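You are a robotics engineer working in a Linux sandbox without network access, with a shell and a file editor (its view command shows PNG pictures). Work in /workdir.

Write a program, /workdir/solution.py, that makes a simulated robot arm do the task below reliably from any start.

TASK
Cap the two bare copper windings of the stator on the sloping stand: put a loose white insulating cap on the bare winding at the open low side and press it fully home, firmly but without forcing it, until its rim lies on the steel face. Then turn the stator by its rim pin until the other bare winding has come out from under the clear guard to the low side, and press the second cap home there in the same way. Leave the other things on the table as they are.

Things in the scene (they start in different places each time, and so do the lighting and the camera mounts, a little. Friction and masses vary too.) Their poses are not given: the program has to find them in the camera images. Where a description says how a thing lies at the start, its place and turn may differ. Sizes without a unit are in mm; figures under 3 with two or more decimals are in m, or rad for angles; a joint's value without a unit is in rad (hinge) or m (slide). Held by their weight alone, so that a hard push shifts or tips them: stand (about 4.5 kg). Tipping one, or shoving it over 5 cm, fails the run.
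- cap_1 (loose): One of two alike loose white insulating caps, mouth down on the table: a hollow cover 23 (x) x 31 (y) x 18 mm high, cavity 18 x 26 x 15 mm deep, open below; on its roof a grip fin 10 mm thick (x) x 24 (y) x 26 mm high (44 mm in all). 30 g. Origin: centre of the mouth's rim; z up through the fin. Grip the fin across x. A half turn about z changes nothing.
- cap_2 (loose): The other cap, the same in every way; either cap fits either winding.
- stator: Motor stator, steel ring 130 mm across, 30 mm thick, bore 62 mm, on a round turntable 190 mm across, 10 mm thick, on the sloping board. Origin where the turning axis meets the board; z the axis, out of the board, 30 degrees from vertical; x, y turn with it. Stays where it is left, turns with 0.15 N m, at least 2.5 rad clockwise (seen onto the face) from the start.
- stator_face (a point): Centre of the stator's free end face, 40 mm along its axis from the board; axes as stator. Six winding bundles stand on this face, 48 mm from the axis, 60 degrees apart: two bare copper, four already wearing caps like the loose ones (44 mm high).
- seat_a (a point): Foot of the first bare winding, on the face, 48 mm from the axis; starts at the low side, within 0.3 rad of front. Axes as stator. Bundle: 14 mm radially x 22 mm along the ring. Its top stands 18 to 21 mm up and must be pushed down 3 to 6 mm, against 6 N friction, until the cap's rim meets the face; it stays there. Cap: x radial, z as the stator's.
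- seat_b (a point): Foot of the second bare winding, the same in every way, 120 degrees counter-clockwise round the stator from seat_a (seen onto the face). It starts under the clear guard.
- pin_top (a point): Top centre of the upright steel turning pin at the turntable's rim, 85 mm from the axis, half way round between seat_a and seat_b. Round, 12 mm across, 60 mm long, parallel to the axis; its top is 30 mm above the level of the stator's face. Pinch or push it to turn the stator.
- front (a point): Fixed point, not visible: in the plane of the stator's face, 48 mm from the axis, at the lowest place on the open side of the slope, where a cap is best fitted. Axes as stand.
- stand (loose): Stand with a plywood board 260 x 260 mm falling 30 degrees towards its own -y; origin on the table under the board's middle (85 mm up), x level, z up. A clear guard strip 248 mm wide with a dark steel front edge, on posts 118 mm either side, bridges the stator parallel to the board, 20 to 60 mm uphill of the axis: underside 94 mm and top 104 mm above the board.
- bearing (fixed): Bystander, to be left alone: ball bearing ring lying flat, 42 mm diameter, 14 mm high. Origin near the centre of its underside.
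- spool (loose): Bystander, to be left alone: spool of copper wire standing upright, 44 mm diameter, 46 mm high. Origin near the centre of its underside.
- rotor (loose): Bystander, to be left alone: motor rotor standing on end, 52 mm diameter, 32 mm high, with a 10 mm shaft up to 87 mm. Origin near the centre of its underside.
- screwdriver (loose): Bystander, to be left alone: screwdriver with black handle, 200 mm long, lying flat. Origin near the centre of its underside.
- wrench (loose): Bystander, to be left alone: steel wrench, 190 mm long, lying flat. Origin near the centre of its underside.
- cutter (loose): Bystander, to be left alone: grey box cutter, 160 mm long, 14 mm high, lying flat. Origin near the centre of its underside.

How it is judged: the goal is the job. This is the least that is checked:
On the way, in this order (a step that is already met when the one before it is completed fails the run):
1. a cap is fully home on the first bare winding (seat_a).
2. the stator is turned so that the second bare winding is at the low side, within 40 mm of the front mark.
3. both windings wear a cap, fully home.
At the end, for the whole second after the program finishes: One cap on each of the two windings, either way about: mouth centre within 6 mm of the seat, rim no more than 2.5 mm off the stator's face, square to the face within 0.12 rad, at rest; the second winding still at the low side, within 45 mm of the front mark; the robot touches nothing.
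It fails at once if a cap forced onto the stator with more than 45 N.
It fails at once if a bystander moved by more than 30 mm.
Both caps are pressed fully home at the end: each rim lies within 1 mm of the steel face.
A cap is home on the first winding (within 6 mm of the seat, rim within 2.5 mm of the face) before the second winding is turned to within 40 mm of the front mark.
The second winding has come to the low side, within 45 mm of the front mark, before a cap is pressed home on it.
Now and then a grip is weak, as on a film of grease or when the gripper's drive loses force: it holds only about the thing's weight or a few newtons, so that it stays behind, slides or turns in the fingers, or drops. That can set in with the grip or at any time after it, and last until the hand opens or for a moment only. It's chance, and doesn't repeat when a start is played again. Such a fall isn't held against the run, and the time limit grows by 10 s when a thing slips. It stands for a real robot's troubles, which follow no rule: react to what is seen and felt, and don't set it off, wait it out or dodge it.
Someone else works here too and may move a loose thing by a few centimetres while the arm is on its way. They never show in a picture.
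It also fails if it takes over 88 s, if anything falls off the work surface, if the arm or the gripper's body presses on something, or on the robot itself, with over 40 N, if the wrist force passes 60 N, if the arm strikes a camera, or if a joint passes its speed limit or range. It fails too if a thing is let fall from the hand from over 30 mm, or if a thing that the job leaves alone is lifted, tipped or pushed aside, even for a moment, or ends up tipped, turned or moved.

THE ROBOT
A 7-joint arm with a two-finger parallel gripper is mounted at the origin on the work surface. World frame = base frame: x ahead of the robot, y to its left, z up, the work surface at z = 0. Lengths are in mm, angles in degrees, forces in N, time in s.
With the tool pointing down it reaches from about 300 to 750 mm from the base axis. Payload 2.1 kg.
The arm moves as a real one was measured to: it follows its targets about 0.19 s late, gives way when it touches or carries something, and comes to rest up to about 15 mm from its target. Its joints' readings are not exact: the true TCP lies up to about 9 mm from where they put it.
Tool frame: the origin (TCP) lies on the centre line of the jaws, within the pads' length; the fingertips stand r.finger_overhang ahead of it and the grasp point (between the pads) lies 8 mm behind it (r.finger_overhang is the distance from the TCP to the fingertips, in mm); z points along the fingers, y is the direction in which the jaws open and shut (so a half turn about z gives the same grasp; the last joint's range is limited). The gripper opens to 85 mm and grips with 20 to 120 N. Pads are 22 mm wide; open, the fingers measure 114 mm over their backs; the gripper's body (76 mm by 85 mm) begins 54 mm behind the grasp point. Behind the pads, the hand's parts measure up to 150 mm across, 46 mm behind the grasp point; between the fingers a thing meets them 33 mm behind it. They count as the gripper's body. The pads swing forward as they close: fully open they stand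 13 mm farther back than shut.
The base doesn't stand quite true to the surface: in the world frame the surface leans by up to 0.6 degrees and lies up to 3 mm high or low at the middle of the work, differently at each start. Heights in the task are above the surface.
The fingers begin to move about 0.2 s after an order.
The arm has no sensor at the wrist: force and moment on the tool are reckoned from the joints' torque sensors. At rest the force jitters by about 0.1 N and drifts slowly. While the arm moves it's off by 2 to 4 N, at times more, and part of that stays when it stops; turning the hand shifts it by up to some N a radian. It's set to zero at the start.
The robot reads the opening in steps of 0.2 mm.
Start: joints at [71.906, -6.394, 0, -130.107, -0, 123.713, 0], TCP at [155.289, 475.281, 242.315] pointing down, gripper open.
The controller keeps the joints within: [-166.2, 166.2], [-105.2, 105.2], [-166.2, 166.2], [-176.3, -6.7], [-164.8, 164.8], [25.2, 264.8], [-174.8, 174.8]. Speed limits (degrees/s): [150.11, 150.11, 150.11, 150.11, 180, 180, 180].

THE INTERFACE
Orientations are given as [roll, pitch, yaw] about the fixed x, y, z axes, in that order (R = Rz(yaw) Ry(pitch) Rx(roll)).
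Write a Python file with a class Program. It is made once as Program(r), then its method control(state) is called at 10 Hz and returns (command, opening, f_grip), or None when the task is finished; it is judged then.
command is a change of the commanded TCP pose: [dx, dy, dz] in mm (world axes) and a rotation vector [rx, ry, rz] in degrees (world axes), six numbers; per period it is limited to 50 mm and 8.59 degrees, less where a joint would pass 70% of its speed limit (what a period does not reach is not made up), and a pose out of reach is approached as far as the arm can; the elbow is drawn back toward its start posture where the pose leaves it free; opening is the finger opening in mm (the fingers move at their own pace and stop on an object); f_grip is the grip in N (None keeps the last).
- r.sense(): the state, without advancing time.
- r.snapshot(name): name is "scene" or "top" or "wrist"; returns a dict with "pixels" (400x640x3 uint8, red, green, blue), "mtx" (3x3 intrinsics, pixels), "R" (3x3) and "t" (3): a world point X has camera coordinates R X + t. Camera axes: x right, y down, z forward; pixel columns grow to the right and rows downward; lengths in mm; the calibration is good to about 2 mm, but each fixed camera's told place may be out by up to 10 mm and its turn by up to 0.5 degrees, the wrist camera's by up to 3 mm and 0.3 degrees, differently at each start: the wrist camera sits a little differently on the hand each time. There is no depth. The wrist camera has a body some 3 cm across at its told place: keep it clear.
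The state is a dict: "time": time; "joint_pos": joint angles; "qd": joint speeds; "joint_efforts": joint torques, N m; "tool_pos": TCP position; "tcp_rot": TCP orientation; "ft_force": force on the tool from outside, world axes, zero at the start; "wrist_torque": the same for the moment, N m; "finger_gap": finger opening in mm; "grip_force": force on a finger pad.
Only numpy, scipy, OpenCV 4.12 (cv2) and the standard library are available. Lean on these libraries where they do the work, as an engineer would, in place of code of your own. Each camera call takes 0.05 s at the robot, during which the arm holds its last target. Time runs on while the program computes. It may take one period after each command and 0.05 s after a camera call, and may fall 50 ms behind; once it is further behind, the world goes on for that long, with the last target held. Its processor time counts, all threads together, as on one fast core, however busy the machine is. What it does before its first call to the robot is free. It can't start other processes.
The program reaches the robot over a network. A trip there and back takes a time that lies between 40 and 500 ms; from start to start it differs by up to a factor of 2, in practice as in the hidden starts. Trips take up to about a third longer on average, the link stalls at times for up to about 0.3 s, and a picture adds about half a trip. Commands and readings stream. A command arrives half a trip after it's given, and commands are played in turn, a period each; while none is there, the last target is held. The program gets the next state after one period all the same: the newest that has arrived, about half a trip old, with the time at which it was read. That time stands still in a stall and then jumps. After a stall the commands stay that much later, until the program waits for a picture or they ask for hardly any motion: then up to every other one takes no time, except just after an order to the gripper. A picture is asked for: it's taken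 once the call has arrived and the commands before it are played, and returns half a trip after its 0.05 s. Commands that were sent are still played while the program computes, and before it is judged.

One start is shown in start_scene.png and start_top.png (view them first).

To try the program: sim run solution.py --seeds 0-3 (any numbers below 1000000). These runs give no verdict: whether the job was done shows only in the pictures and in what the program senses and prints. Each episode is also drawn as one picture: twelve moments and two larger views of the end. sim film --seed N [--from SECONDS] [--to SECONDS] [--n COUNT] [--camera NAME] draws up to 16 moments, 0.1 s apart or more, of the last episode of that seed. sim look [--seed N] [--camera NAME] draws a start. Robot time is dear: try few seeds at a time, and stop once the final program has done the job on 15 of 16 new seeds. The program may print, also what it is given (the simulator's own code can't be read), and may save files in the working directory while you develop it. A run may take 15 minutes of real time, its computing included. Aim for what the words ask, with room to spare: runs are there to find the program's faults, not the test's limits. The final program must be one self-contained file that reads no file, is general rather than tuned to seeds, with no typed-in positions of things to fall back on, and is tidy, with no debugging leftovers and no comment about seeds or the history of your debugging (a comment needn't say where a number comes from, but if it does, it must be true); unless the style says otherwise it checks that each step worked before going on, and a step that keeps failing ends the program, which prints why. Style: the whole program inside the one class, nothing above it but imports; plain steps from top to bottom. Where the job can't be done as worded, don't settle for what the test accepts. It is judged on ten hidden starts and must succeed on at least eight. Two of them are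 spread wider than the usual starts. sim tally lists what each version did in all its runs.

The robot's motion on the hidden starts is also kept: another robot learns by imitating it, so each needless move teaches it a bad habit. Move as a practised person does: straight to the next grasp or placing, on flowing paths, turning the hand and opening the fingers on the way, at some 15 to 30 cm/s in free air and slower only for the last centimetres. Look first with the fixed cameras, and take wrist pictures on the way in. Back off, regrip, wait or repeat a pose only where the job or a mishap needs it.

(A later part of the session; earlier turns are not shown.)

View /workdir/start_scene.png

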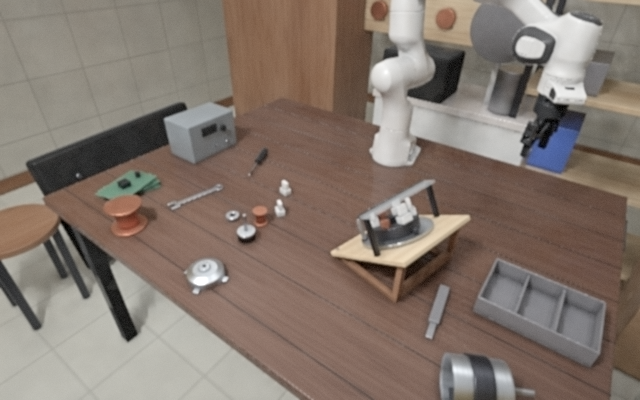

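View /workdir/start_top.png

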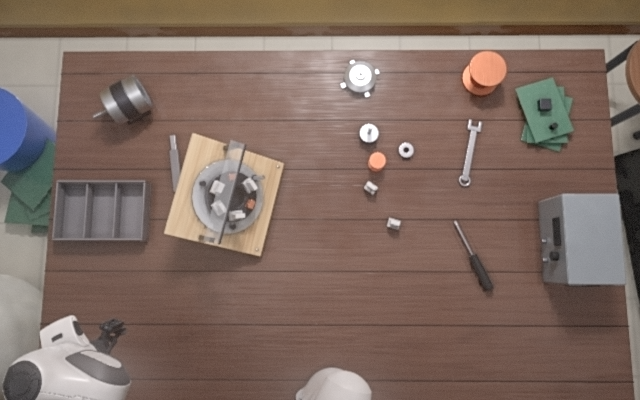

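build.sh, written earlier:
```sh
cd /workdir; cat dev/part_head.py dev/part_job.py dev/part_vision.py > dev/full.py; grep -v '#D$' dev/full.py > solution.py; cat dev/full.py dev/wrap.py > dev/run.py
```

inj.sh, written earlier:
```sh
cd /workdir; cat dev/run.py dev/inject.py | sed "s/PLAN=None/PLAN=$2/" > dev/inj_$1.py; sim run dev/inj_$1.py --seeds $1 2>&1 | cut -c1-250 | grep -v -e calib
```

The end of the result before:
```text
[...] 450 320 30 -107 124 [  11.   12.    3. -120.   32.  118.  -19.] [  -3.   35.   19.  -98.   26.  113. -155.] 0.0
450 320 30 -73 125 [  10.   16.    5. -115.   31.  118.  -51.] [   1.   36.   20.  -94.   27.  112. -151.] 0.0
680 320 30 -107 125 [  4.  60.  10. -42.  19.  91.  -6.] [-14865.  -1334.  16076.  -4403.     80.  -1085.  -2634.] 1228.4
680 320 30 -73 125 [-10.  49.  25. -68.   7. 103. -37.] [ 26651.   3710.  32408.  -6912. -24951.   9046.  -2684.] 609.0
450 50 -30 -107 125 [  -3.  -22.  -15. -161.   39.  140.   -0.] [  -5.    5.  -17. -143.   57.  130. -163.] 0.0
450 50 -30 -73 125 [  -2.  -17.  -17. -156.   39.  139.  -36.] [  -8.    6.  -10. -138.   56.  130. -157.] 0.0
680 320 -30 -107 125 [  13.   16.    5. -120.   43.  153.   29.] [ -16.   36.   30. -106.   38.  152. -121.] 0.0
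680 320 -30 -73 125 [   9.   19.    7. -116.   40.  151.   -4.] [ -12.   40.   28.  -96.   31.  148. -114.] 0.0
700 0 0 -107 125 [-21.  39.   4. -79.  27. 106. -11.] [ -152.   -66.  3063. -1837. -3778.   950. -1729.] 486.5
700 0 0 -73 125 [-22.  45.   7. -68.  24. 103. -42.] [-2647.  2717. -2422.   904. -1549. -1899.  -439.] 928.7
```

```bash
cd /workdir && cat dev/part_head.py dev/part_job.py
```

```bash
cd /workdir && cat dev/part_vision.py; cat dev/ikc.py dev/arm.py dev/build.sh dev/inj.sh dev/wrap.py dev/off.py
```

```text
import itertools

import cv2
import numpy as np
from scipy.interpolate import BSpline
from scipy.spatial.transform import Rotation


class Program:
    """Caps the two bare windings of the stator. Lengths in mm, angles in degrees, poses as 4x4 matrices.

    The steps are generators that yield one command per period; job() is the whole task.
    The board's frame has its origin on the stator's axis, x level, y uphill and z out of the board.
    """

    # The parts.
    BODY, ROOF, CAP_HEIGHT, FIN = (23.0, 31.0), 18.0, 44.0, 10.0
    # How a cap can rest (upright, on its end, on its side): its turn and the height of its roof's middle.
    RESTS = (({}, 18.0), ({"x": 97}, 15.4), ({"y": 102}, 11.3))
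    FACE, SEAT_RADIUS, PIN_RADIUS, PIN_TOP, PIN = 40.0, 48.0, 85.0, 70.0, 12.0
    FRONT = -90.0
    CORNERS = np.array(list(itertools.product((-1, 1), repeat=3)))

    # The work.
    PERIOD = 0.1
    SPEED, ACCELERATION = 280.0, 600.0
    MM_PER_DEGREE = 3.8         # what a degree of hand turn counts for on a path
    PLAY = 16.0                 # how much wider than a thing the fingers open
    CAP_GRIP, PIN_GRIP = 50.0, 25.0
    TIP_HEIGHT = 25.5           # fingertips above the rim of a held cap: just clear of its roof
    PRESS = 16.0
    TRIES = 5
    FIN_IN_HAND = np.array([[0, 1, 0, 0], [1, 0, 0, 0], [0, 0, -1, 0], [0, 0, 0, 1.0]])

    # The arm: link table (a, d, alpha), and servo stiffness and joint friction as fitted to logged moves.
    LINKS = ((0, 333, 0), (0, 0, -90), (0, 316, 90), (82.5, 0, 90), (-82.5, 384, -90), (0, 0, 90), (88, 0, 90))
    JOINT_STIFFNESS = np.array([95, 36, 117, 18, 79, 43, 5.7])
    TOOL_STIFFNESS = np.array([257, 257, 257, 6.6, 6.6, 6.6])
    FRICTION = np.array([1.0, 0.87, 1.05, 0.62, 1.69, 1.28, 0.16])

    class Mishap(Exception):
        """A step went wrong in a way that another try may mend."""

    def __init__(self, r):
        cv2.setNumThreads(1)
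        self.r = r
        self.steps = self.job()
        self.opening, self.grip = 85.0, self.CAP_GRIP
        self.gripped = 0.0      # width of what the fingers hold
        self.held = None        # pose of the cap last gripped, in the tool frame
        self.capped = []        # the windings done so far, as degrees round from seat_a
        self.table = 0.0        # height of the table as the arm reckons it

    def control(self, state):
        self.state = state
        self.tool = self.pose(state["tool_pos"], **dict(zip("xyz", state["tcp_rot"])))
        try:
            return next(self.steps), self.opening, self.grip
        except StopIteration:
            return None
        except (RuntimeError, self.Mishap) as reason:
            print("Stopped:", reason)
            return None

    # ------------------------------------------------------------------ the task

    def job(self):
        self.start_tracking()
        self.survey()
        yield from self.cap_winding(0)
        yield from self.bring_to_front(120)
        yield from self.cap_winding(120)
        print("Both caps are home.")

    def survey(self):
        """Find the stand, the stator's turn and the loose caps from above; calibrate the wrist camera."""
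        top = self.top = self.prepare(self.r.snapshot("top"))
        self.calibrate_wrist()
        self.board = self.find_stand(top)
        turns = np.arange(-24.0, 25, 4)
        model = self.stator_model(self.FRONT, top["eye"])
        self.angle = self.FRONT + turns[self.search(top, [(model, self.board @ self.pose(z=a)) for a in turns], 1)[1]]
        self.loose = []
        for _, cap in self.find_caps(top):
            if len(self.loose) < 2 and all(np.linalg.norm(cap[:3, 3] - T[:3, 3]) > 25 for T in self.loose):
                self.loose.append(cap)
        if len(self.loose) < 2:
            raise RuntimeError("two loose caps are not to be seen from above")
        self.loose.sort(key=lambda T: np.linalg.norm(T[:3, 3] - self.board[:3, 3]))

    def cap_winding(self, place):
        """Fetch a cap and press it home on the winding this many degrees round from seat_a."""
        cap = self.loose.pop(0)
        for attempt in range(self.TRIES):
            try:
                if attempt > 0 and (yield from self.back_off(cap, place)):
                    yield from self.grip_on_winding(place)
                else:
                    if attempt > 0:
                        cap = yield from self.find_cap_again(cap)
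                    if not self.stands(cap):
                        cap = yield from self.stand_up(cap)
                    cap = yield from self.pick_cap(cap)
                    yield from self.travel(self.over_seat(place, 72), end_speed=90, rise=105)
                    self.locate_cap_and_seat(reach=15)
                    yield from self.lower_cap(place)
                yield from self.press_home(place)
                yield from self.let_go(self.board[:3, 2])
                height = self.height_on_winding(place)
                if height is not None and height < 5:
                    self.capped.append(place)
                    return
                self.report("the cap is not home")
            except self.Mishap as mishap:
                self.report(mishap)
        raise RuntimeError("no cap could be brought home on the winding")

    def back_off(self, cap, place):
        """Empty the hand and draw back after a mishap. True if the cap is then on the winding."""
        if self.gripped:
            yield from self.put_back(cap)
        seat = self.board @ self.seat(self.angle + place)
        at_winding = np.linalg.norm(self.tool[:3, 3] - seat[:3, 3]) < 110
        yield from self.let_go(-self.aim[:3, 2], 0)
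        return at_winding and self.height_on_winding(place) is not None

    def report(self, mishap):
        print(f"At {self.state['time']:.1f} s {mishap}.")

    def put_back(self, cap):
        """Put a badly held cap down where it came from."""
        self.in_contact = False
        grasp = self.grasp_on(cap, self.heading(self.aim[:3, 0]) / 2)
        yield from self.travel(self.raised(grasp, 105), end_speed=110, rise=60)
        yield from self.touch_down(grasp, 25)

    def touch_down(self, goal, height=10):
        """Come down to this height above the goal, then on slowly until the table is felt."""
        yield from self.glide([self.pose([0, 0, height + 25]) @ goal, self.pose([0, 0, height]) @ goal], 220, 30)
        unloaded = self.state["ft_force"][2]
        for z in np.arange(height, -18, -2.5):
            if self.state["ft_force"][2] > unloaded + 3:
                break
            yield self.track(self.pose([0, 0, z]) @ goal)
        yield self.track(self.pose([0, 0, self.tool[2, 3] - self.aim[2, 3]]) @ self.aim)

    def find_cap_again(self, cap):
        """Look for a cap that stayed behind or fell: from here, then from higher up over where it may be."""
        middle = (self.tool[:2, 3] + cap[:2, 3]) / 2
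        overlook = self.pose([*middle, 230], x=180, z=self.heading(middle))
        for offset in (None, 30, 130, -90):
            if offset is not None:
                yield from self.travel(overlook @ self.pose([offset, 0, 0]), 0)
            view = self.wrist_view()
            guesses = [T for likeness, T in self.find_caps(view, rests=self.RESTS) if likeness > 0.45]
            for merit, T in sorted([self.check_cap(view, T) for T in guesses[:9]], key=lambda c: -c[0]):
                other = self.stands(T) and any(np.linalg.norm(T[:2, 3] - L[:2, 3]) < 45 for L in self.loose)
                if merit > 1.5 and not other:
                    return T
        raise RuntimeError("the lost cap is nowhere to be seen on the table")

    def stand_up(self, cap):
        """Take a fallen cap to a clear spot, regrip it there with the hand leaning over its fin, and tip it up."""
        cap = yield from self.pick_cap(cap)
        width, tilt = self.gripped, np.degrees(np.arccos(cap[2, 2]))
        fin_side = np.sign(cap[:3, 2] @ self.aim[:3, 0])
        spot = self.clear_spot()
        across = 90 * np.sign(self.heading(self.aim[:3, 0]) - self.heading(self.aim[:3, 3]))
        laid = self.pose([*spot, self.aim[2, 3]], x=180, z=self.heading(spot) + across)
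        cap = laid @ np.linalg.inv(self.aim) @ cap
        yield from self.travel(self.raised(laid, 110), end_speed=110, rise=120)
        yield from self.touch_down(laid)
        self.opening, self.gripped = width + self.PLAY, 0.0
        yield from self.wait_for(lambda: self.state["finger_gap"] > width + 5)
        leaning = self.pose([0, 0, self.aim[2, 3] - laid[2, 3] + 1]) @ laid @ self.pose(y=-fin_side * 48)
        yield from self.glide([leaning], 200)
        yield from self.settle(3.0)
        yield from self.close_on(width)
        tipped = leaning @ self.pose(y=fin_side * tilt)
        yield from self.glide([self.pose([0, 0, 50]) @ leaning, self.pose([0, 0, 45]) @ tipped], self.SPEED, 60)
        yield from self.touch_down(tipped)
        yield from self.let_go(np.array([0, 0, 1.0]), 70)
        cap = tipped @ np.linalg.inv(leaning) @ cap
        return self.pose([*cap[:2, 3], self.table], z=self.heading(cap[:3, 0]))

    def clear_spot(self):
        """A place on the table, in easy reach, where the hand has room to lean to either side."""
        picture = np.uint8(self.top["smooth"])
        things = cv2.morphologyEx(cv2.absdiff(picture, cv2.medianBlur(picture, 61)).max(2), cv2.MORPH_OPEN,
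                                  np.ones((3, 3))) > 30
        free = np.uint8(~things)
        outline = self.apply(self.board, self.CORNERS * [130, 130, 0])
        cv2.fillConvexPoly(free, cv2.convexHull(np.int32(self.project(self.top, outline))), 0)
        room = cv2.distanceTransform(free, cv2.DIST_L2, 3) * self.top["eye"][2] / self.top["mtx"][0, 0]
        best = (-np.inf, None)
        for bearing, reach in itertools.product(range(-60, 61, 5), range(340, 561, 20)):
            strip = self.apply(self.pose(z=bearing), [[reach, y, 0] for y in range(-160, 161, 40)])
            u, v = np.clip(self.project(self.top, strip), 0, np.array(room.shape[::-1]) - 1).astype(int).T
            worth = min(room[v, u].min(), 90) - 0.03 * np.linalg.norm(strip[4] - self.aim[:3, 3])
            best = max(best, (worth, strip[4, :2]), key=lambda b: b[0])
        return best[1]

    def pick_cap(self, cap):
        """Come down on the cap, looking twice on the way in, and grip it. Returns where it was."""
        width = self.FIN if self.stands(cap) else self.BODY[int(abs(cap[2, 0]) > 0.7)]
        self.opening, self.grip = width + self.PLAY, self.CAP_GRIP
        # Of the two ways round, take the one that needs least turning, now and on the way to the stator.
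        bearing = self.heading(cap[:3, 3])
        wanted = (self.heading(self.aim[:3, 0]) + 2 * self.heading(self.board[:3, 0])) / 3
        grasp = self.grasp_on(cap, np.clip(wanted, bearing - 55, bearing + 55))
        yield from self.travel(self.raised(grasp, 100), end_speed=110)
        for look in range(self.TRIES):
            seen = self.locate_cap(cap)
            if seen is None:
                yield from self.settle(5.0)
                seen = self.locate_cap(cap)
            if seen is None:
                raise self.Mishap("no cap stands where one was expected")
            cap = seen
            before, grasp = grasp, self.grasp_on(cap, self.heading(grasp[:3, 0]))
            if look > 0 and self.length(self.twist(before, grasp)) < 15:
                break
            yield from self.glide([self.raised(grasp, 65), self.raised(grasp, 42)], 130, 60)
        yield from self.glide([self.raised(grasp, 25), grasp], 70)
        yield from self.settle(3.0)
        self.table = self.lowest(cap)
        yield from self.close_on(width)
        along, _, ahead = self.apply(np.linalg.inv(self.tool), cap[:3, 3])
        self.held = self.pose([along, 0, ahead]) @ self.FIN_IN_HAND
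        return cap

    def grasp_on(self, cap, near):
        """Tool pose on a standing cap's fin or a fallen cap's body, the way round that is nearer to this heading."""
        if self.stands(cap):
            place, along = cap[:3, 3] + [0, 0, self.TIP_HEIGHT + self.r.finger_overhang], cap[:3, 1]
        else:
            place, along = [*self.apply(cap, [0, 0, 22])[:2], self.lowest(cap) + 21], cap[:3, 2]
        return self.pose(place, x=180, z=near + (self.heading(along) - near + 90) % 180 - 90)

    @staticmethod
    def stands(cap):
        return cap[2, 2] > 0.7

    def lowest(self, cap):
        return self.apply(cap, (self.CORNERS + [0, 0, 1]) * [*self.BODY, self.ROOF] / 2)[:, 2].min()

    def grip_on_winding(self, place):
        """Take hold again of a cap that sits on the winding."""
        self.held = self.pose([0, 0, self.TIP_HEIGHT + self.r.finger_overhang]) @ self.FIN_IN_HAND
        yield from self.glide([self.over_seat(place, 30), self.over_seat(place, 4)], 60)
        yield from self.settle(3.0)
        yield from self.close_on(self.FIN)

    def locate_cap_and_seat(self, reach=0):
        view = self.wrist_view()
        self.locate_held(view)
        self.locate_stator(view, reach, 24 if reach else 6)

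    def over_seat(self, place, height):
        """Tool pose that holds the cap square over a winding, its rim this far off the face."""
        return self.board @ self.seat(self.angle + place) @ self.pose([0, 0, height]) @ np.linalg.inv(self.held)

    def rim(self, place):
        """Where the middle of the held cap's rim is, in the frame of the winding's seat."""
        return self.apply(np.linalg.inv(self.board @ self.seat(self.angle + place)) @ self.tool, self.held[:3, 3])

    def lower_cap(self, place):
        """Line the cap up with a last look, and slide it slowly down over the winding."""
        for _ in range(self.TRIES):
            yield from self.glide([self.over_seat(place, 55), self.over_seat(place, 42)], 70, 30)
            self.locate_cap_and_seat()
            if self.length(self.twist(self.aim, self.over_seat(place, 42))) < 12:
                break
        yield from self.glide([self.over_seat(place, 36), self.over_seat(place, 26)], 30, 25)
        yield from self.wait_for(lambda: np.abs(self.rim(place)[:2]).max() < 1.8, 10)
        self.unloaded = self.state["ft_force"]
        tr = []  #D
        for height in np.arange(23.5, 0, -2.5):
            self.in_contact = height < 10 or self.pressure() > 4
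            yield self.track(self.over_seat(place, height))
            tr.append([*self.rim(place), self.pressure()])  #D
        tr = np.array(tr)  #D
        print("cross", tr[np.abs(tr[:, 2] - 19).argmin()].round(1), "F>9mm %.1f" % tr[tr[:, 2] > 9, 3].max())  #D

    def pressure(self):
        return (self.state["ft_force"] - self.unloaded) @ self.board[:3, 2]

    def press_home(self, place):
        """Press until the face pushes back firmly, then ease off. A cap caught high is lifted and tried again."""
        for second_try in (False, True):
            push, down = 0.0, -self.board[:3, 2]
            while self.pressure() < self.PRESS and push < 1.7 * self.PRESS:
< truncated lines 293-361 >
...m instead of {width:.0f}")
        self.gripped = width

    def let_go(self, way_out, end_speed=110):
        self.opening, self.gripped = max(self.opening, max(self.gripped, self.FIN) + self.PLAY), 0.0
        yield from self.wait_for(lambda: self.state["finger_gap"] > self.opening - 12)
        self.in_contact = False
        yield from self.glide([self.pose(50 * way_out) @ self.aim], 150, end_speed)

    # ------------------------------------------------------------------ motion

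    def start_tracking(self):
        self.aim = self.sent = self.expected = self.tool
        self.on_the_way = [self.tool] * 2
        self.trim, self.drag = np.zeros(6), np.zeros(7)
        self.flow, self.pace = np.zeros(6), 0.0
        self.previous = self.state
        self.in_contact, self.knocked = False, -np.inf
        self.unloaded = self.state["ft_force"]

    def jacobian(self):
        """In metres and radians, at the present joint angles."""
        T, columns = np.eye(4), []
        for (a, d, alpha), q in zip(self.LINKS, self.state["joint_pos"]):
            T = T @ self.pose([a, 0, 0], x=alpha) @ self.pose([0, 0, d], z=q)
            columns.append(np.r_[np.cross(T[:3, 2], self.tool[:3, 3] - T[:3, 3]) / 1000, T[:3, 2]])
        return np.array(columns).T

    def watch(self):
        """Break off a move when the fingers lose what they hold or the hand runs into something."""
        if self.gripped and abs(self.state["finger_gap"] - self.gripped) > 5:
            self.gripped = 0.0
            raise self.Mishap("the grip slipped")
        knock = np.linalg.norm(self.state["ft_force"]) > (38 if self.in_contact else 25)
        if knock and self.state["time"] > self.knocked + 1.5:
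            self.aim, self.knocked = self.tool, self.state["time"]
            raise self.Mishap("the hand ran into something")

    def track(self, aim, force=(0, 0, 0)):
        """The command for one period that takes the tool to aim and has it exert this force.

        The arm is soft and its joints stick. So the command leads the aim by what their friction and the
        force will cost, and by a trim learnt from where the tool is against where its lag should put it.
        """
        self.watch()
        self.aim, self.pace = aim, self.length(self.twist(self.aim, aim)) / self.PERIOD
        for _ in range(round((self.state["time"] - self.previous["time"]) / self.PERIOD)):
            self.flow = 0.47 * self.twist(self.expected, self.on_the_way[0])
            self.expected = self.moved(self.expected, self.flow)
            self.on_the_way = self.on_the_way[1:] or self.on_the_way
        if not self.in_contact:
            error = self.twist(self.tool, self.expected) - self.trim
            # Along the path, an error is mostly just one of timing.
            shift = self.flow[:3]
            error[:3] -= shift * (shift @ error[:3]) / (shift @ shift + 1.5 ** 2)
            self.trim = self.trim + 0.22 * np.clip(1.3 - self.length(self.flow) / 18, 0, 1) * error
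        trimmed = self.moved(aim, self.trim)
        units = np.repeat([1000, np.degrees(1)], 3)
        J = self.jacobian()
        inverse = np.linalg.pinv(J)
        elbow_swing = (np.eye(7) - inverse @ J) @ (self.state["joint_pos"] - self.previous["joint_pos"])
        joint_step = np.degrees(inverse @ (self.twist(self.on_the_way[-1], trimmed) / units)) + elbow_swing
        self.drag = np.clip(self.drag + np.clip(joint_step / 0.05, -0.7, 0.7), -1, 1)
        self.on_the_way, self.previous = self.on_the_way[-3:] + [trimmed], self.state
        stiffness = J.T @ np.diag(self.TOOL_STIFFNESS) @ J + np.diag(self.JOINT_STIFFNESS)
        lead = J @ np.linalg.solve(stiffness, 0.75 * self.FRICTION * self.drag + J[:3].T @ force) * units
        command = self.twist(self.sent, self.moved(trimmed, lead))
        command /= max(1, np.linalg.norm(command[:3]) / 40, np.linalg.norm(command[3:]) / 8.5)
        self.sent = self.moved(self.sent, command)
        return command

    def length(self, step):
        return np.linalg.norm(step * np.repeat([1, self.MM_PER_DEGREE], 3), axis=-1)

    def follow(self, path, speed, end_speed=0.0):
        """Run along closely spaced poses, speeding up from the present pace and slowing down to end_speed."""
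        steps = np.array([self.twist(a, b) for a, b in zip(path, path[1:])])
        lengths = self.length(steps) + 1e-6
        along = np.cumsum(lengths) - lengths / 2
        room = np.minimum(self.pace ** 2 + 2 * self.ACCELERATION * along,
                          end_speed ** 2 + self.ACCELERATION * (lengths.sum() - along))
        times = np.r_[0, np.cumsum(lengths / np.minimum(max(speed, self.pace), np.sqrt(room)))]
        for t in np.linspace(0, times[-1], max(1, round(times[-1] / self.PERIOD)) + 1)[1:]:
            at = np.interp(t, times, np.arange(len(path)))
            i = min(int(at), len(steps) - 1)
            yield self.track(self.moved(path[i], (at - i) * steps[i]))

    def curve(self, poses):
        """A smooth path from the present aim to the last pose, drawn toward the places of the others."""
        points = [T[:3, 3] for T in [self.aim] + poses]
        degree = min(2, len(points) - 1)
        knots = np.r_[[0] * degree, np.linspace(0, 1, len(points) - degree + 1), [1] * degree]
        u = np.linspace(0, 1, 50)
        turn = self.twist(self.aim, poses[-1])[3:]
        return [self.moved(self.aim, np.r_[p - points[0], turn * s])
                for p, s in zip(BSpline(knots, points, degree)(u), u * u * (3 - 2 * u))]

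    def glide(self, poses, speed, end_speed=0.0):
        yield from self.follow(self.curve(poses), speed, end_speed)

    def travel(self, goal, end_speed, rise=0.0):
        """Go through free air: out along the fingers, over whatever is in the way, and in along the fingers."""
        leave = [self.raised(self.aim, h) for h in ((rise / 2, rise) if rise else (0.2 * self.pace,))]
        room = min(35, self.room_round_stand([self.aim, goal]) - 2)
        for lift in range(0, 200, 20):
            lifted = [self.pose([0, 0, lift]) @ T for T in (leave[-1], self.raised(goal, 35))]
            path = self.curve(leave[:-1] + lifted + [goal])
            if self.room_round_stand(path) > room:
                break
        yield from self.follow(path, self.SPEED, end_speed)

    def room_round_stand(self, path):
        """The least distance from fingers, held cap and wrist camera to the stator, the guard and the board."""
        hand = [[0, 0, 35 if self.gripped else 11], [0, 50, -45], [0, -50, -45], [-70, 0, -120]]
        points = np.vstack([self.apply(np.linalg.inv(self.board) @ T, hand) for T in path])
        to_stator = np.hypot(np.maximum(np.hypot(*points[:, :2].T) - 91, 0), np.maximum(points[:, 2] - 80, 0))
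        to_guard = np.linalg.norm(np.maximum(np.abs(points - [0, 40, 52]) - [124, 20, 52], 0), axis=1)
        to_board = np.linalg.norm(np.maximum(np.abs(points) - [130, 130, 0], 0), axis=1)
        return min(to_stator.min(), to_guard.min(), to_board.min())

    def wait_for(self, done, periods=15):
        for _ in range(periods):
            if done():
                return
            yield self.track(self.aim)

    def settle(self, tolerance, periods=12):
        yield from self.wait_for(lambda: np.linalg.norm(self.twist(self.tool, self.aim)[:3]) < tolerance, periods)

    # ------------------------------------------------------------------ looking with the wrist camera

    def calibrate_wrist(self):
        """Measure how the wrist camera sits on the hand from where it shows the tips of the open fingers."""
        view = self.prepare(self.r.snapshot("wrist"))
        self.camera_on_tool = view["from_world"] @ self.tool
        tip, edges = self.r.finger_overhang - 13, []
        for side in (-1, 1):
            corner = np.array([-10.3, side * 42.6, tip])
            edges += [self.line(corner, corner + [20.6, 0, 0], 1), self.line(corner, corner + [0, side * 6, 0], 0.6)]
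        model = np.vstack(edges), []
        T = self.search(view, [(model, self.tool @ self.pose([0, 0, z])) for z in range(-6, 7, 2)], 9)[2]
        T, share = self.fit(view, model, T, self.tool, [3, 3, 2, 0.02, 0.02, 0.2], (3, 2, 2))
        self.camera_shift = self.apply(np.linalg.inv(self.tool), T[:3, 3]) * (share > 0.4)
        print("calib", self.camera_shift.round(1), round(share, 2))  #D

    def wrist_view(self):
        """A wrist picture with the camera's measured place, the tool's pose at that moment and the hand masked."""
        view = self.r.snapshot("wrist")
        view["tool"] = np.linalg.inv(np.vstack([np.c_[view["R"], view["t"]], [0, 0, 0, 1]])) @ self.camera_on_tool
        view["t"] = view["t"] + self.camera_on_tool[:3, :3] @ self.camera_shift
        self.prepare(view)
        half = self.state["finger_gap"] / 2 - 0.5
        finger = np.array([(x, y, z) for x in (-12, 30) for y, z in
                           ((half, 12), (half + 9, 12), (half + 36, -35), (130, -100), (half, -100))])
        for side in (1, -1):
            self.mask(view, self.apply(view["tool"], finger * [1, side, 1]))
        self.mask(view, self.apply(view["tool"], self.CORNERS * [19, 60, 10] + [0, 0, -82]))
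        return view

    def mask(self, view, points):
        cv2.fillConvexPoly(view["clear"], cv2.convexHull(np.int32(np.rint(self.project(view, points)))), 0)

    def check_cap(self, view, guess):
        """Fit a cap at about this guess. Returns a merit, up to 2 and over 1.35 for a real cap, and the pose."""
        # Edges are placed in linear light here: otherwise white spreads and the cap seems nearer.
        linear = dict(view, smooth=cv2.GaussianBlur(np.float32(view["pixels"]) ** 2 / 255, (0, 0), 0.7))
        spread = [30, 30, 10, 0.5, 0.5, 20] if self.stands(guess) else [5, 5, 5, 3, 3, 1]
        T, share = self.fit(linear, self.cap_model(), guess, guess, spread)
        print("cap %.1f" % self.state["time"], round(self.cap_likeness(view, T), 2), round(share, 2), T[:3, 3].round(1), T[2, :3].round(2))  #D
        return share + max(self.cap_likeness(view, T), 0.85 * share), T

    def locate_cap(self, near):
        """The pose of the cap that is on the table near this one, or None."""
        view = self.wrist_view()
        guesses = [T for likeness, T in self.find_caps(view, near) if likeness > 0.45] if self.stands(near) else []
        for guess in sorted(guesses, key=lambda T: np.linalg.norm(T[:3, 3] - near[:3, 3])):
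            merit, cap = self.check_cap(view, guess)
            if merit > 1.35:
                return cap
        options = [(self.cap_model(), self.moved(near, np.r_[0, 0, 0, 0, 0, a])) for a in range(-30, 31, 10)]
        merit, cap = self.check_cap(view, self.search(view, options, 50)[2])
        return cap if merit > 1.35 else None

    def locate_held(self, view):
        """Measure how the cap sits between the pads, from the five of its edges that cross the gap in the
        picture. It is taken to have slid down or turned only if that explains them much better."""
        edges = self.apply(self.held, [[0, -15.5, 0], [0, -15.5, 18], [0, -11.6, 18], [0, -12, 44], [0, 11.3, 44]])
        column = round(self.project(view, self.apply(view["tool"], edges))[:, 0].mean())
        strip = view["smooth"][:, column - 5:column + 6].mean(1)
        evidence = np.log1p(np.minimum(np.linalg.norm(np.gradient(strip, axis=0), axis=1), 50) / 4)

        def best(along, down, tilts=(0,)):
            shifts = np.array(list(itertools.product(along, [0], down)))
            tilted = np.array([self.apply(self.pose(y=tilt), edges) for tilt in tilts])
            rows = self.project(view, self.apply(view["tool"], tilted[:, None] + shifts[:, None]))[..., 1]
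            score = (np.interp(rows, np.arange(len(evidence)), evidence) @ [1.3, 1, 0.5, 1, 1]).max(0)
            return score.max(), shifts[score.argmax()]

        along, down = np.arange(-2.5, 2.6, 0.25), np.arange(29, 56, 0.5) - self.held[2, 3]
        (still, shift), (slid, slide) = best(along, [0]), best(along, down)
        turned, _ = best(np.arange(-8, 8, 0.5), down[::2], range(-30, 31, 2))
        print("held %.1f %.1f D %.1f" % (still, slid - still, turned - slid - 0.6 * (slid - 8)), shift, slide.round(1), self.held[:3, 3].round(1))  #D
        if turned - slid > 3.6 + 0.6 * (slid - 8):
            raise self.Mishap("the cap has turned in the fingers")
        self.held = self.pose(slide if slid > still + 2.1 else shift) @ self.held
        self.mask(view, self.apply(view["tool"] @ self.held, self.CORNERS * [13, 17, 24] + [0, 0, 22]))

    def locate_stator(self, view, reach=0, span=6):
        """Update the board's frame and the stator's turn, which may be out by reach mm and span degrees."""
        before, was = self.board, self.angle  #D
        best = self.fit_stator(view, reach, span)
        if best[0] < 0.62:
            best = max(best, self.fit_stator(view, 45, 45), key=lambda result: result[0])
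        if best[0] < 0.53:
            raise RuntimeError("the stator cannot be made out in the wrist picture")
        _, self.board, self.angle = best
        print("stator %.1f" % self.state["time"], round(best[0], 2), self.twist(before, self.board).round(1), round(self.angle, 1), round(self.angle - was, 1))  #D

    def fit_stator(self, view, reach, span):
        """The share of edges met, the board's frame and seat_a's angle."""
        stand = self.stand_model()
        board = self.board
        if reach:
            shifts = np.arange(-reach, reach + 1, 15)
            options = [(stand, self.pose(shift) @ board) for shift in itertools.product(shifts, shifts, (-6, 3))]
            board = self.search(view, options, 10)[2]
        board, _ = self.fit(view, stand, board, self.board, [30, 30, 10, 0.5, 0.5, 3], (8, 5, 3))
        turns = np.arange(-span, span + 1, 3)
        model = self.stator_model(self.angle, view["eye"])
        angle = self.angle + turns[self.search(view, [(model, board @ self.pose(z=a)) for a in turns], 1)[1]]
        stator, share = self.fit(view, self.stator_model(angle, view["eye"]), board, board,
                                 [3, 3, 3, 0.1, 0.1, 10], (4, 2, 2))
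        extra = self.twist(np.eye(4), np.linalg.inv(board) @ stator)[5]
        return share, stator @ self.pose(z=-extra), angle + extra

    def height_on_winding(self, place):
        """How far off the face the rim of a cap on this winding is, or None if there is no cap on it."""
        view = self.wrist_view()
        self.locate_stator(view)
        seat = self.board @ self.seat(self.angle + place)
        resting = seat @ self.pose([2, 0, 0])       # let go, a cap slides downhill by its play
        T, share = self.fit(view, self.cap_model(), resting, resting, [3, 3, 5, 0.5, 0.5, 5])
        x, y, height = self.apply(np.linalg.inv(seat), T[:3, 3])
        print("home?", np.round([x, y, height], 1), round(share, 2))  #D
        return height if share > 0.5 and np.hypot(x, y) < 5 else None
```

```text
    # ------------------------------------------------------------------ geometry

    @staticmethod
    def pose(xyz=(0, 0, 0), **turns):
        """4x4 pose: turns in degrees about the fixed axes, in the order given, then a shift."""
        T = np.eye(4)
        T[:3, 3] = xyz
        if turns:
            T[:3, :3] = Rotation.from_euler("".join(turns), list(turns.values()), degrees=True).as_matrix()
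        return T

    def raised(self, tool, distance):
        """The tool pose drawn back along its fingers."""
        return tool @ self.pose([0, 0, -distance])

    @staticmethod
    def heading(vector):
        return np.degrees(np.arctan2(vector[1], vector[0]))

    @staticmethod
    def apply(T, points):
        return np.asarray(points, float) @ T[:3, :3].T + T[:3, 3]

    @staticmethod
    def moved(T, twist):
        """T shifted by twist[:3] (mm) and turned by twist[3:] (degrees), in world axes."""
        out = np.eye(4)
        out[:3, :3] = Rotation.from_rotvec(twist[3:], degrees=True).as_matrix() @ T[:3, :3]
        out[:3, 3] = T[:3, 3] + twist[:3]
        return out

    @staticmethod
    def twist(A, B):
        """The shift and turn that take pose A to pose B."""
        return np.r_[B[:3, 3] - A[:3, 3], Rotation.from_matrix(B[:3, :3] @ A[:3, :3].T).as_rotvec(degrees=True)]

    # ------------------------------------------------------------------ shape models
    # A model is (edge samples: n x [point, direction], blocks that hide what lies behind them).

    def block(self, T, size, z0, z1):
        return T @ self.pose([0, 0, (z0 + z1) / 2]), np.array([size[0], size[1], z1 - z0]) / 2

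    @staticmethod
    def line(a, b, step):
        a, b = np.asarray(a, float), np.asarray(b, float)
        length = np.linalg.norm(b - a)
        points = np.linspace(a, b, max(2, int(length / step)) + 2)[1:-1]
        return np.hstack([points, np.tile((b - a) / length, (len(points), 1))])

    @staticmethod
    def circle(radius, z, count, centre=(0, 0)):
        a = np.linspace(0, 2 * np.pi, count, endpoint=False)
        return np.c_[centre[0] + radius * np.cos(a), centre[1] + radius * np.sin(a), 0 * a + z,
                     -np.sin(a), np.cos(a), 0 * a]

    def block_edges(self, block, step):
        T, half = block
        return np.vstack([self.line(self.apply(T, a * half), self.apply(T, b * half), step)
                          for a, b in itertools.combinations(self.CORNERS, 2) if (a != b).sum() == 1])

    def cap_model(self, T=np.eye(4), step=2.0):
        blocks = [self.block(T, self.BODY, 0, self.ROOF), self.block(T, (10, 24), self.ROOF, self.CAP_HEIGHT)]
        edges = np.vstack([self.block_edges(b, step) for b in blocks])
        at_fin_foot = np.abs(self.apply(np.linalg.inv(T), edges[:, :3]) - [0, 0, self.ROOF]) < [6, 13, 0.1]
        return edges[~at_fin_foot.all(1)], blocks

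    def seat(self, angle):
        """Frame of the winding at this angle round the stator, in the board's frame."""
        return self.pose(z=angle) @ self.pose([self.SEAT_RADIUS, 0, self.FACE])

    def stand_model(self):
        """The board and the two discs on it, in the board's frame."""
        corners = [(-130, -130, -1), (130, -130, -1), (130, 130, -1), (-130, 130, -1)]
        edges = [self.line(corners[i - 1], corners[i], 10) for i in range(4)]
        edges += [self.circle(94.5, 10, 100), self.circle(64.6, self.FACE, 70)]
        return np.vstack(edges), [self.block(self.pose([0, 21, 0]), (250, 12), 92, 106)]

    def stator_model(self, angle, eye):
        """All that turns, with seat_a at this angle in the board's frame, for a camera at eye."""
        edges, blocks = self.stand_model()
        edges = [edges[np.abs(edges[:, :2]).max(1) < 100]]
        for place in range(0, 360, 60):
            seat = self.seat(angle + place)
            cap_edges, cap_blocks = self.cap_model(seat, 4.0)
            if place not in (0, 120):
                edges.append(cap_edges)
            bare = place in (0, 120) and place not in self.capped
            blocks += [self.block(seat, (14, 22), 0, 18)] if bare else cap_blocks
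        top = self.pin(angle)[:3, 3]
        side = np.cross(self.apply(np.linalg.inv(self.board), eye) - top, [0, 0, 1])
        for foot in (top + 6 * sign * side / np.linalg.norm(side) for sign in (-1, 1)):
            edges.append(self.line(foot, foot - [0, 0, 52], 3))
        edges.append(self.circle(5.9, self.PIN_TOP, 16, top))
        return np.vstack(edges), blocks + [self.block(self.pin(angle), (8, 8), -60, -1)]

    def pin(self, angle):
        """Frame of the pin's top (x radial) in the board's frame, given seat_a's angle."""
        return self.pose(z=angle + 60) @ self.pose([self.PIN_RADIUS, 0, self.PIN_TOP])

    # ------------------------------------------------------------------ pictures

    def prepare(self, view):
        """Add the camera's pose and a smoothed copy of the picture."""
        view["from_world"] = np.vstack([np.c_[view["R"], view["t"]], [0, 0, 0, 1]])
        view["eye"] = -view["R"].T @ view["t"]
        view["smooth"] = cv2.GaussianBlur(view["pixels"].astype(np.float32), (0, 0), 0.7)
        view.setdefault("clear", np.ones(view["pixels"].shape[:2], np.uint8))
        return view

    def project(self, view, points):
        uvw = self.apply(view["from_world"], points) @ view["mtx"].T
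        return uvw[..., :2] / np.maximum(uvw[..., 2:], 1)

    @staticmethod
    def on_plane(view, pixels, height):
        """World points where the pixels' rays meet the level plane at this height."""
        rays = np.insert(np.float64(pixels), 2, 1, axis=1) @ np.linalg.inv(view["mtx"]).T @ view["R"]
        return view["eye"] + rays * (height - view["eye"][2]) / rays[:, 2:]

    def seen_edges(self, view, model, T):
        """Visible edge samples of a model at pose T: model points, pixels, normals in the picture."""
        edges, blocks = model
        uv = self.project(view, self.apply(T, edges[:, :3]))
        along = self.project(view, self.apply(T, edges[:, :3] + edges[:, 3:])) - uv
        length = np.linalg.norm(along, axis=1) + 1e-9
        rows, cols = view["clear"].shape
        u, v = np.clip(uv, 0, [cols - 1, rows - 1]).astype(int).T
        keep = (u > 3) & (u < cols - 4) & (v > 3) & (v < rows - 4) & (view["clear"][v, u] > 0)
        # Edges seen end-on are thinned out, so that all count by their length in the picture.
        keep &= length / np.percentile(length, 80) > np.arange(len(uv)) * 0.618 % 1 * 0.8 + 0.1
        eye = self.apply(np.linalg.inv(T), view["eye"])
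        for B, half in blocks:
            start = (eye - B[:3, 3]) @ B[:3, :3]
            ray = (edges[:, :3] - eye) @ B[:3, :3] + 1e-9
            a, b = (0.05 - half - start) / ray, (half - 0.05 - start) / ray
            enter, leave = np.minimum(a, b).max(1), np.maximum(a, b).min(1)
            keep &= (enter > leave) | (enter > 1) | (leave < 0)
        return edges[keep, :3], uv[keep], (along[:, ::-1] * [1, -1] / length[:, None])[keep]

    def search(self, view, options, reach):
        """Of the (model, pose) options, each slid over the picture by up to reach pixels, the one whose
        edges best follow the picture's: returns its score, its index and its pose after the slide."""
        if "grain" not in view:
            gx, gy = (cv2.Sobel(view["smooth"], -1, *d, scale=1 / 8) for d in ((1, 0), (0, 1)))
            xx, yy, xy = (cv2.transform(a * b, np.ones((1, 3))) for a, b in ((gx, gx), (gy, gy), (gx, gy)))
            view["grain"] = [cv2.GaussianBlur(g / (xx + yy + 300) * view["clear"], (0, 0), 1.0)
                             for g in (xx - yy, 2 * xy)]
        slides = np.arange(-reach, reach + 1, 1 if reach < 10 else 2)
        rows, cols = view["clear"].shape
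        best = (-np.inf, 0, options[0][1])
        for index, (model, T) in enumerate(options):
            _, uv, n = self.seen_edges(view, model, T)
            u = np.clip(np.rint(uv[:, :1]).astype(int) + slides, 0, cols - 1)[:, None, :]
            v = np.clip(np.rint(uv[:, 1:]).astype(int) + slides, 0, rows - 1)[:, :, None]
            weights = (n[:, 0] ** 2 - n[:, 1] ** 2, 2 * n[:, 0] * n[:, 1])
            score = sum(np.tensordot(w, g[v, u], 1) for w, g in zip(weights, view["grain"])) / (len(uv) + 10)
            row, col = np.unravel_index(score.argmax(), score.shape)
            if score[row, col] > best[0]:
                scale = self.apply(view["from_world"], T[:3, 3])[2] / view["mtx"][0, 0]
                shift = view["R"].T @ [slides[col], slides[row], 0] * scale
                best = (score[row, col], index, self.pose(shift) @ T)
        return best

    def fit(self, view, model, T, expected, spread, reaches=(5, 3, 2, 2)):
        """Pull a model's edges onto the picture's, looking less far each round. spread says how far the pose
        may lie from the expected one, along and about its own axes. Returns the pose and the share of edges met."""
        stiffness = np.kron(np.eye(2), expected[:3, :3].T) / np.array(spread, float)[:, None]
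        for reach in reaches:
            points, uv, normals = self.seen_edges(view, model, T)
            if len(points) < 10:
                return T, 0.0
            steps = np.arange(-reach - 1, reach + 1.1, 0.5)
            across = np.float32(uv[:, None] + steps[:, None] * normals[:, None])
            colour = cv2.remap(view["smooth"], across, None, cv2.INTER_LINEAR, borderMode=cv2.BORDER_REPLICATE)
            edge = np.linalg.norm(colour[:, 2:] - colour[:, :-2], axis=2)
            left, mid, right, steps = edge[:, :-2], edge[:, 1:-1], edge[:, 2:], steps[2:-2]
            peaks = mid * (mid >= left) * (mid > right)
            at = np.arange(len(uv)), (peaks / (1 + (steps / reach) ** 2)).argmax(1)
            bend = np.maximum(2 * mid - left - right, 1e-3)
            miss = steps[at[1]] + np.clip(0.25 * (right - left) / bend, -0.25, 0.25)[at]
            trust = np.clip((peaks[at] - 5) / 20, 0, 1)
            slopes = np.stack([((self.project(view, self.apply(self.moved(T, d), points)) - uv) * normals).sum(1) * 10
                               for d in np.eye(6) / 10], 1)
            pull, change = stiffness @ self.twist(T, expected), np.zeros(6)
            for _ in range(5):
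                w = np.sqrt(trust) / (1 + ((miss - slopes @ change) / (0.4 * reach)) ** 2)
                change = np.linalg.lstsq(np.vstack([slopes * w[:, None], stiffness]), np.r_[miss * w, pull])[0]
            T = self.moved(T, change)
        return T, np.mean((np.abs(miss - slopes @ change) < 0.8) & (trust > 0.1))

    def white_patches(self, view):
        """Outlines (pixels) of the patches that are much whiter than the table round them."""
        zoom = min(1.0, view["eye"][2] / view["mtx"][0, 0] / 1.3)
        white = cv2.resize(view["smooth"].min(2), None, fx=zoom, fy=zoom, interpolation=cv2.INTER_AREA)
        excess = white - cv2.medianBlur(white.astype(np.uint8), 31 if zoom == 1 else 75)
        outlines = []
        for level in (25, 45, 65):
            mask = cv2.morphologyEx(np.uint8(excess > level), cv2.MORPH_OPEN, np.ones((3, 3), np.uint8))
            found = cv2.findContours(mask, cv2.RETR_EXTERNAL, cv2.CHAIN_APPROX_NONE)[0]
            outlines += [(c[:, 0] + 0.5) / zoom - 0.5 for c in found if len(c) > 20]
        return outlines

    def cap_likeness(self, view, T):
        """How well a cap at pose T explains the picture: its outline holds white and is ringed by table."""
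        corners = [self.project(view, self.apply(B, half * self.CORNERS)) for B, half in self.cap_model()[1]
                   for B in [T @ B]]
        x, y, w, h = cv2.boundingRect(np.vstack(corners).astype(np.float32))
        pad = max(w, h) // 3
        size = (w + 2 * pad, h + 2 * pad)
        centre = np.array([x - pad, y - pad]) + (np.array(size) - 1) / 2
        patch = cv2.getRectSubPix(view["smooth"], size, tuple(centre))
        shape = np.zeros((size[1] * 2, size[0] * 2), np.uint8)
        for c in corners:
            cv2.fillConvexPoly(shape, cv2.convexHull(np.int32(np.rint((c - [x - pad, y - pad]) * 2 + 0.5))), 255)
        shape = cv2.resize(shape, size, interpolation=cv2.INTER_AREA)
        white = patch[..., 1] - 1.5 * np.abs(patch[..., 0] - patch[..., 1])
        return np.corrcoef(np.clip(white, *np.percentile(white, [25, 88])).ravel(), shape.ravel())[0, 1]

    def find_caps(self, view, near=None, rests=RESTS[:1]):
        """Guesses at caps on the table, resting in one of these ways, likeliest first, as (likeness, pose)."""
        model, spots, found = self.cap_model(), [], []
        for outline in self.white_patches(view):
            spot, sides, _ = cv2.minAreaRect(np.float32(self.on_plane(view, outline, self.table + 20)[:, :2]))
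            spot = np.array(spot)
            if not (17 < min(sides) < 42 and 25 < max(sides) < 58 and 250 < np.linalg.norm(spot) < 820):
                continue
            if near is not None and np.linalg.norm(near[:2, 3] - spot) > 70:
                continue
            on_stand = np.abs(self.apply(np.linalg.inv(self.board), [*spot, 85])[:2]).max() < 100
            if on_stand or any(np.linalg.norm(other - spot) < 6 for other in spots):
                continue
            spots.append(spot)
            for turn, height in rests:
                rest = self.pose([0, 0, self.table + height], **turn) @ self.pose([0, 0, -self.ROOF])
                headings = range(0, 180 if self.stands(rest) else 360, 15)
                T = self.search(view, [(model, self.pose([*spot, 0], z=a) @ rest) for a in headings],
                                3 if self.stands(rest) else 7)[2]
                found.append((self.cap_likeness(view, T), T))
        return sorted(found, key=lambda f: -f[0])

    def find_stand(self, view):
        """The board's frame, from the overhead picture."""
        hsv = cv2.cvtColor(view["smooth"].astype(np.uint8), cv2.COLOR_RGB2HSV)
        wood = cv2.morphologyEx(cv2.inRange(hsv, (12, 45, 100), (32, 190, 255)), cv2.MORPH_OPEN, np.ones((3, 3)))
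        _, labels, stats, _ = cv2.connectedComponentsWithStats(cv2.dilate(wood, np.ones((15, 15))))
        model, best = self.stand_model(), (0, None)
        for label in np.flatnonzero(stats[1:, 4] > 1500) + 1:
            pixels = cv2.convexHull(cv2.findNonZero(np.uint8(labels == label) & wood))[:, 0]
            (x, y), sides, turn = cv2.minAreaRect(np.float32(self.on_plane(view, pixels, 85)[:, :2]))
            if max(sides) < 400 and 250 < np.hypot(x, y) < 900:
                options = [(model, self.pose([x, y, 85], x=30, z=turn + side + a))
                           for side in range(0, 360, 90) for a in (-12, -8, -4, 0, 4, 8, 12)]
                best = max(best, self.search(view, options, 12)[::2], key=lambda b: b[0])
        if best[0] < 0.2:
            raise RuntimeError("the stand is not to be seen from above")
        level = best[1].copy()
        level[2, 3] = 85
        return self.fit(view, model, best[1], level, [30, 30, 0.5, 0.1, 0.1, 10], (3, 2, 2))[0]
import sys;sys.path.insert(0,'dev');sys.path.insert(0,'.')
from arm import *
import solution
s=solution.Program(None)
def go(q,T1,n=25):
    p,R,_=fk(q);T0=np.eye(4);T0[:3,:3]=R;T0[:3,3]=p;tw=s.twist(T0,T1);Q=[]
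    for u in np.linspace(0,1,n): T=s.moved(T0,u*tw);q=ik(q,T[:3,3],T[:3,:3],.065);Q.append(q)
    return np.array(Q)
for r in (360,400,480,560):
  for ac in (90,70):
    for fs in (1,-1):
      q=go(Q0,s.pose([r,0,150],x=180))[-1];L=s.pose([r,0,20],x=180,z=ac);q=go(q,L)[-1]
      A=go(q,L@s.pose(y=-fs*48),14);B=go(A[-1],L@s.pose(y=fs*56),25);Q=np.vstack([A,B]);print(r,ac,fs,Q.min(0)[3:].round(),Q.max(0)[3:].round(),np.abs(np.diff(Q,axis=0)).max().round(1))
print('pin')
for x,y,yaw in ((450,50,30),(680,50,30),(450,320,30),(680,320,30),(450,50,-30),(680,320,-30),(700,0,0)):
  for ang in (-107,-73):
    s.board=s.pose([x,y,85],x=30,z=yaw);s.angle=ang;s.held=s.pose([0,0,36])@s.FIN_IN_HAND
    class R: finger_overhang=11
    s.r=R;q=go(go(Q0,s.pose([500,-100,150],x=180))[-1],s.over_seat(0,50),40)[-1]
    h=min(ang+240,125,ang+90+q[6]+160);A=go(q,s.on_pin(h,0),35);print(x,y,yaw,ang,round(h),q.round(),A[-1].round(),np.linalg.norm(fk(A[-1])[0]-s.on_pin(h,0)[:3,3]).round(1))
import pickle,numpy as np,sys
sys.path.insert(0,'dev');from kin import *
from scipy.spatial.transform import Rotation as Ro
from scipy.optimize import least_squares
np.set_printoptions(precision=2,suppress=True,linewidth=200)
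Q0=np.array([71.906,-6.394,0,-130.107,0,123.713,0])
MASS=[4.97,0.65,3.23,3.59,1.23,1.67,0.74+1.1]
COM=np.array([[3.9,2.1,-47.6],[-3.1,-28.7,3.5],[27.5,39.3,-66.5],[-53.2,104.4,27.5],[-12,41,-38.4],[60,-14,-10.5],[4,-2,130]])/1000
IN=[0.02,0.015,0.03,0.025,0.025,0.004,0.008]
def fk(q):
    F=frames(q);p=F[-1][:3,3]+269.4*F[-1][:3,2]
    J=np.array([np.r_[np.cross(f[:3,2],p-f[:3,3])/1000,f[:3,2]] for f in F]).T
    return p,F[-1][:3,:3],J
def mass(q):
    F=frames(q);M=np.zeros((7,7))
    for i in range(7):
        c=F[i][:3,3]/1000+F[i][:3,:3]@COM[i]
        Jv=np.array([np.cross(f[:3,2],c-f[:3,3]/1000)*(j<=i) for j,f in enumerate(F)]).T
        Jw=np.array([f[:3,2]*(j<=i) for j,f in enumerate(F)]).T
        M+=MASS[i]*Jv.T@Jv+IN[i]*Jw.T@Jw
    return M
def ik(q,p,R,g):
    q=q.copy()
    for it in range(4):
        a,B,J=fk(q);e=np.r_[(p-a)/1000,Ro.from_matrix(R@B.T).as_rotvec()];Ji=np.linalg.pinv(J)
        q+=np.degrees(Ji@e)+(g*(np.eye(7)-Ji@J)@(np.array([0,1,1,1,1,1,0])*(Q0-q)) if it==0 else 0)
    return q
def prep(log,g):
    t=np.array([l[0]['time'] for l in log]);q=np.array([l[0]['joint_pos'] for l in log])
    qd=[];c=q[0]
    for l in log: c=ik(c,l[1],l[2],g);qd.append(c)
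    return t,q,np.array(qd)
if __name__=='__main__':
  log,ims=pickle.load(open('data/p1_4203.pkl','rb'))
  for g in (0.02,0.03,0.04,0.05,0.06,0.1):
    t,q,qd=prep(log,g);print(g,np.sqrt(np.mean((q[4:]-qd[:-4])**2,0)))
  t,q,qd=prep(log,0.04)
  for i in range(28,len(t),4): print(t[i],q[i]-qd[i-4],q[i]-q[i-1])
cd /workdir; cat dev/part_head.py dev/part_job.py dev/part_vision.py > dev/full.py; grep -v '#D$' dev/full.py > solution.py; cat dev/full.py dev/wrap.py > dev/run.py
cd /workdir; cat dev/run.py dev/inject.py | sed "s/PLAN=None/PLAN=$2/" > dev/inj_$1.py; sim run dev/inj_$1.py --seeds $1 2>&1 | cut -c1-250 | grep -v -e calib


import pickle
class Rec:
    def __init__(s,r): s.r=r; s.ims=[]; s.finger_overhang=r.finger_overhang; s.t=0
    def snapshot(s,n):
        im=s.r.snapshot(n); s.ims.append(dict(im,name=n,time=s.t,gap=s.gap)); return im
    def sense(s): return s.r.sense()
Base=Program
class Program(Base):
    def __init__(s,r):
        super().__init__(Rec(r)); s.log=[]; s.notes=[]
    def control(s,st):
        s.r.t=st['time']; s.r.gap=st['finger_gap']; n=len(s.r.ims)
        c=super().control(st)
        for im in s.r.ims[n:]:
            im['know']={k:getattr(s,k,None) for k in('board','angle','held','camera_shift','camera_on_tool','table')}; im['know']['capped']=list(getattr(s,'capped',[]))
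        if c is None or st['time']>87:
            tag=int(s.r.ims[0]['t'][0]*1000)%100000; print('tag',tag)
            pickle.dump((s.log,s.r.ims),open('/workdir/data/r_%d.pkl'%tag,'wb')); return None
        s.log.append((st,s.sent[:3,3].copy(),s.sent[:3,:3].copy(),s.opening,s.aim.copy(),s.in_contact))
        return c
import pickle,glob,numpy as np,sys,cv2
sys.path.insert(0,'dev');import full
np.set_printoptions(precision=1,suppress=True,linewidth=200)
class R:
    finger_overhang=11
    def snapshot(s,n): return dict(s.d)
r=R();s=full.Program(r)
def getview(im):
    r.d=im;k=im['know']
    for a,b in k.items(): setattr(s,a,b)
    s.state=dict(finger_gap=im['gap'],time=im['time']);return s.wrist_view()
def load(tag):
    f=glob.glob('keep/r_%s.pkl'%tag) or glob.glob('data/r_%s.pkl'%tag)
    return pickle.load(open(f[0],'rb'))
```

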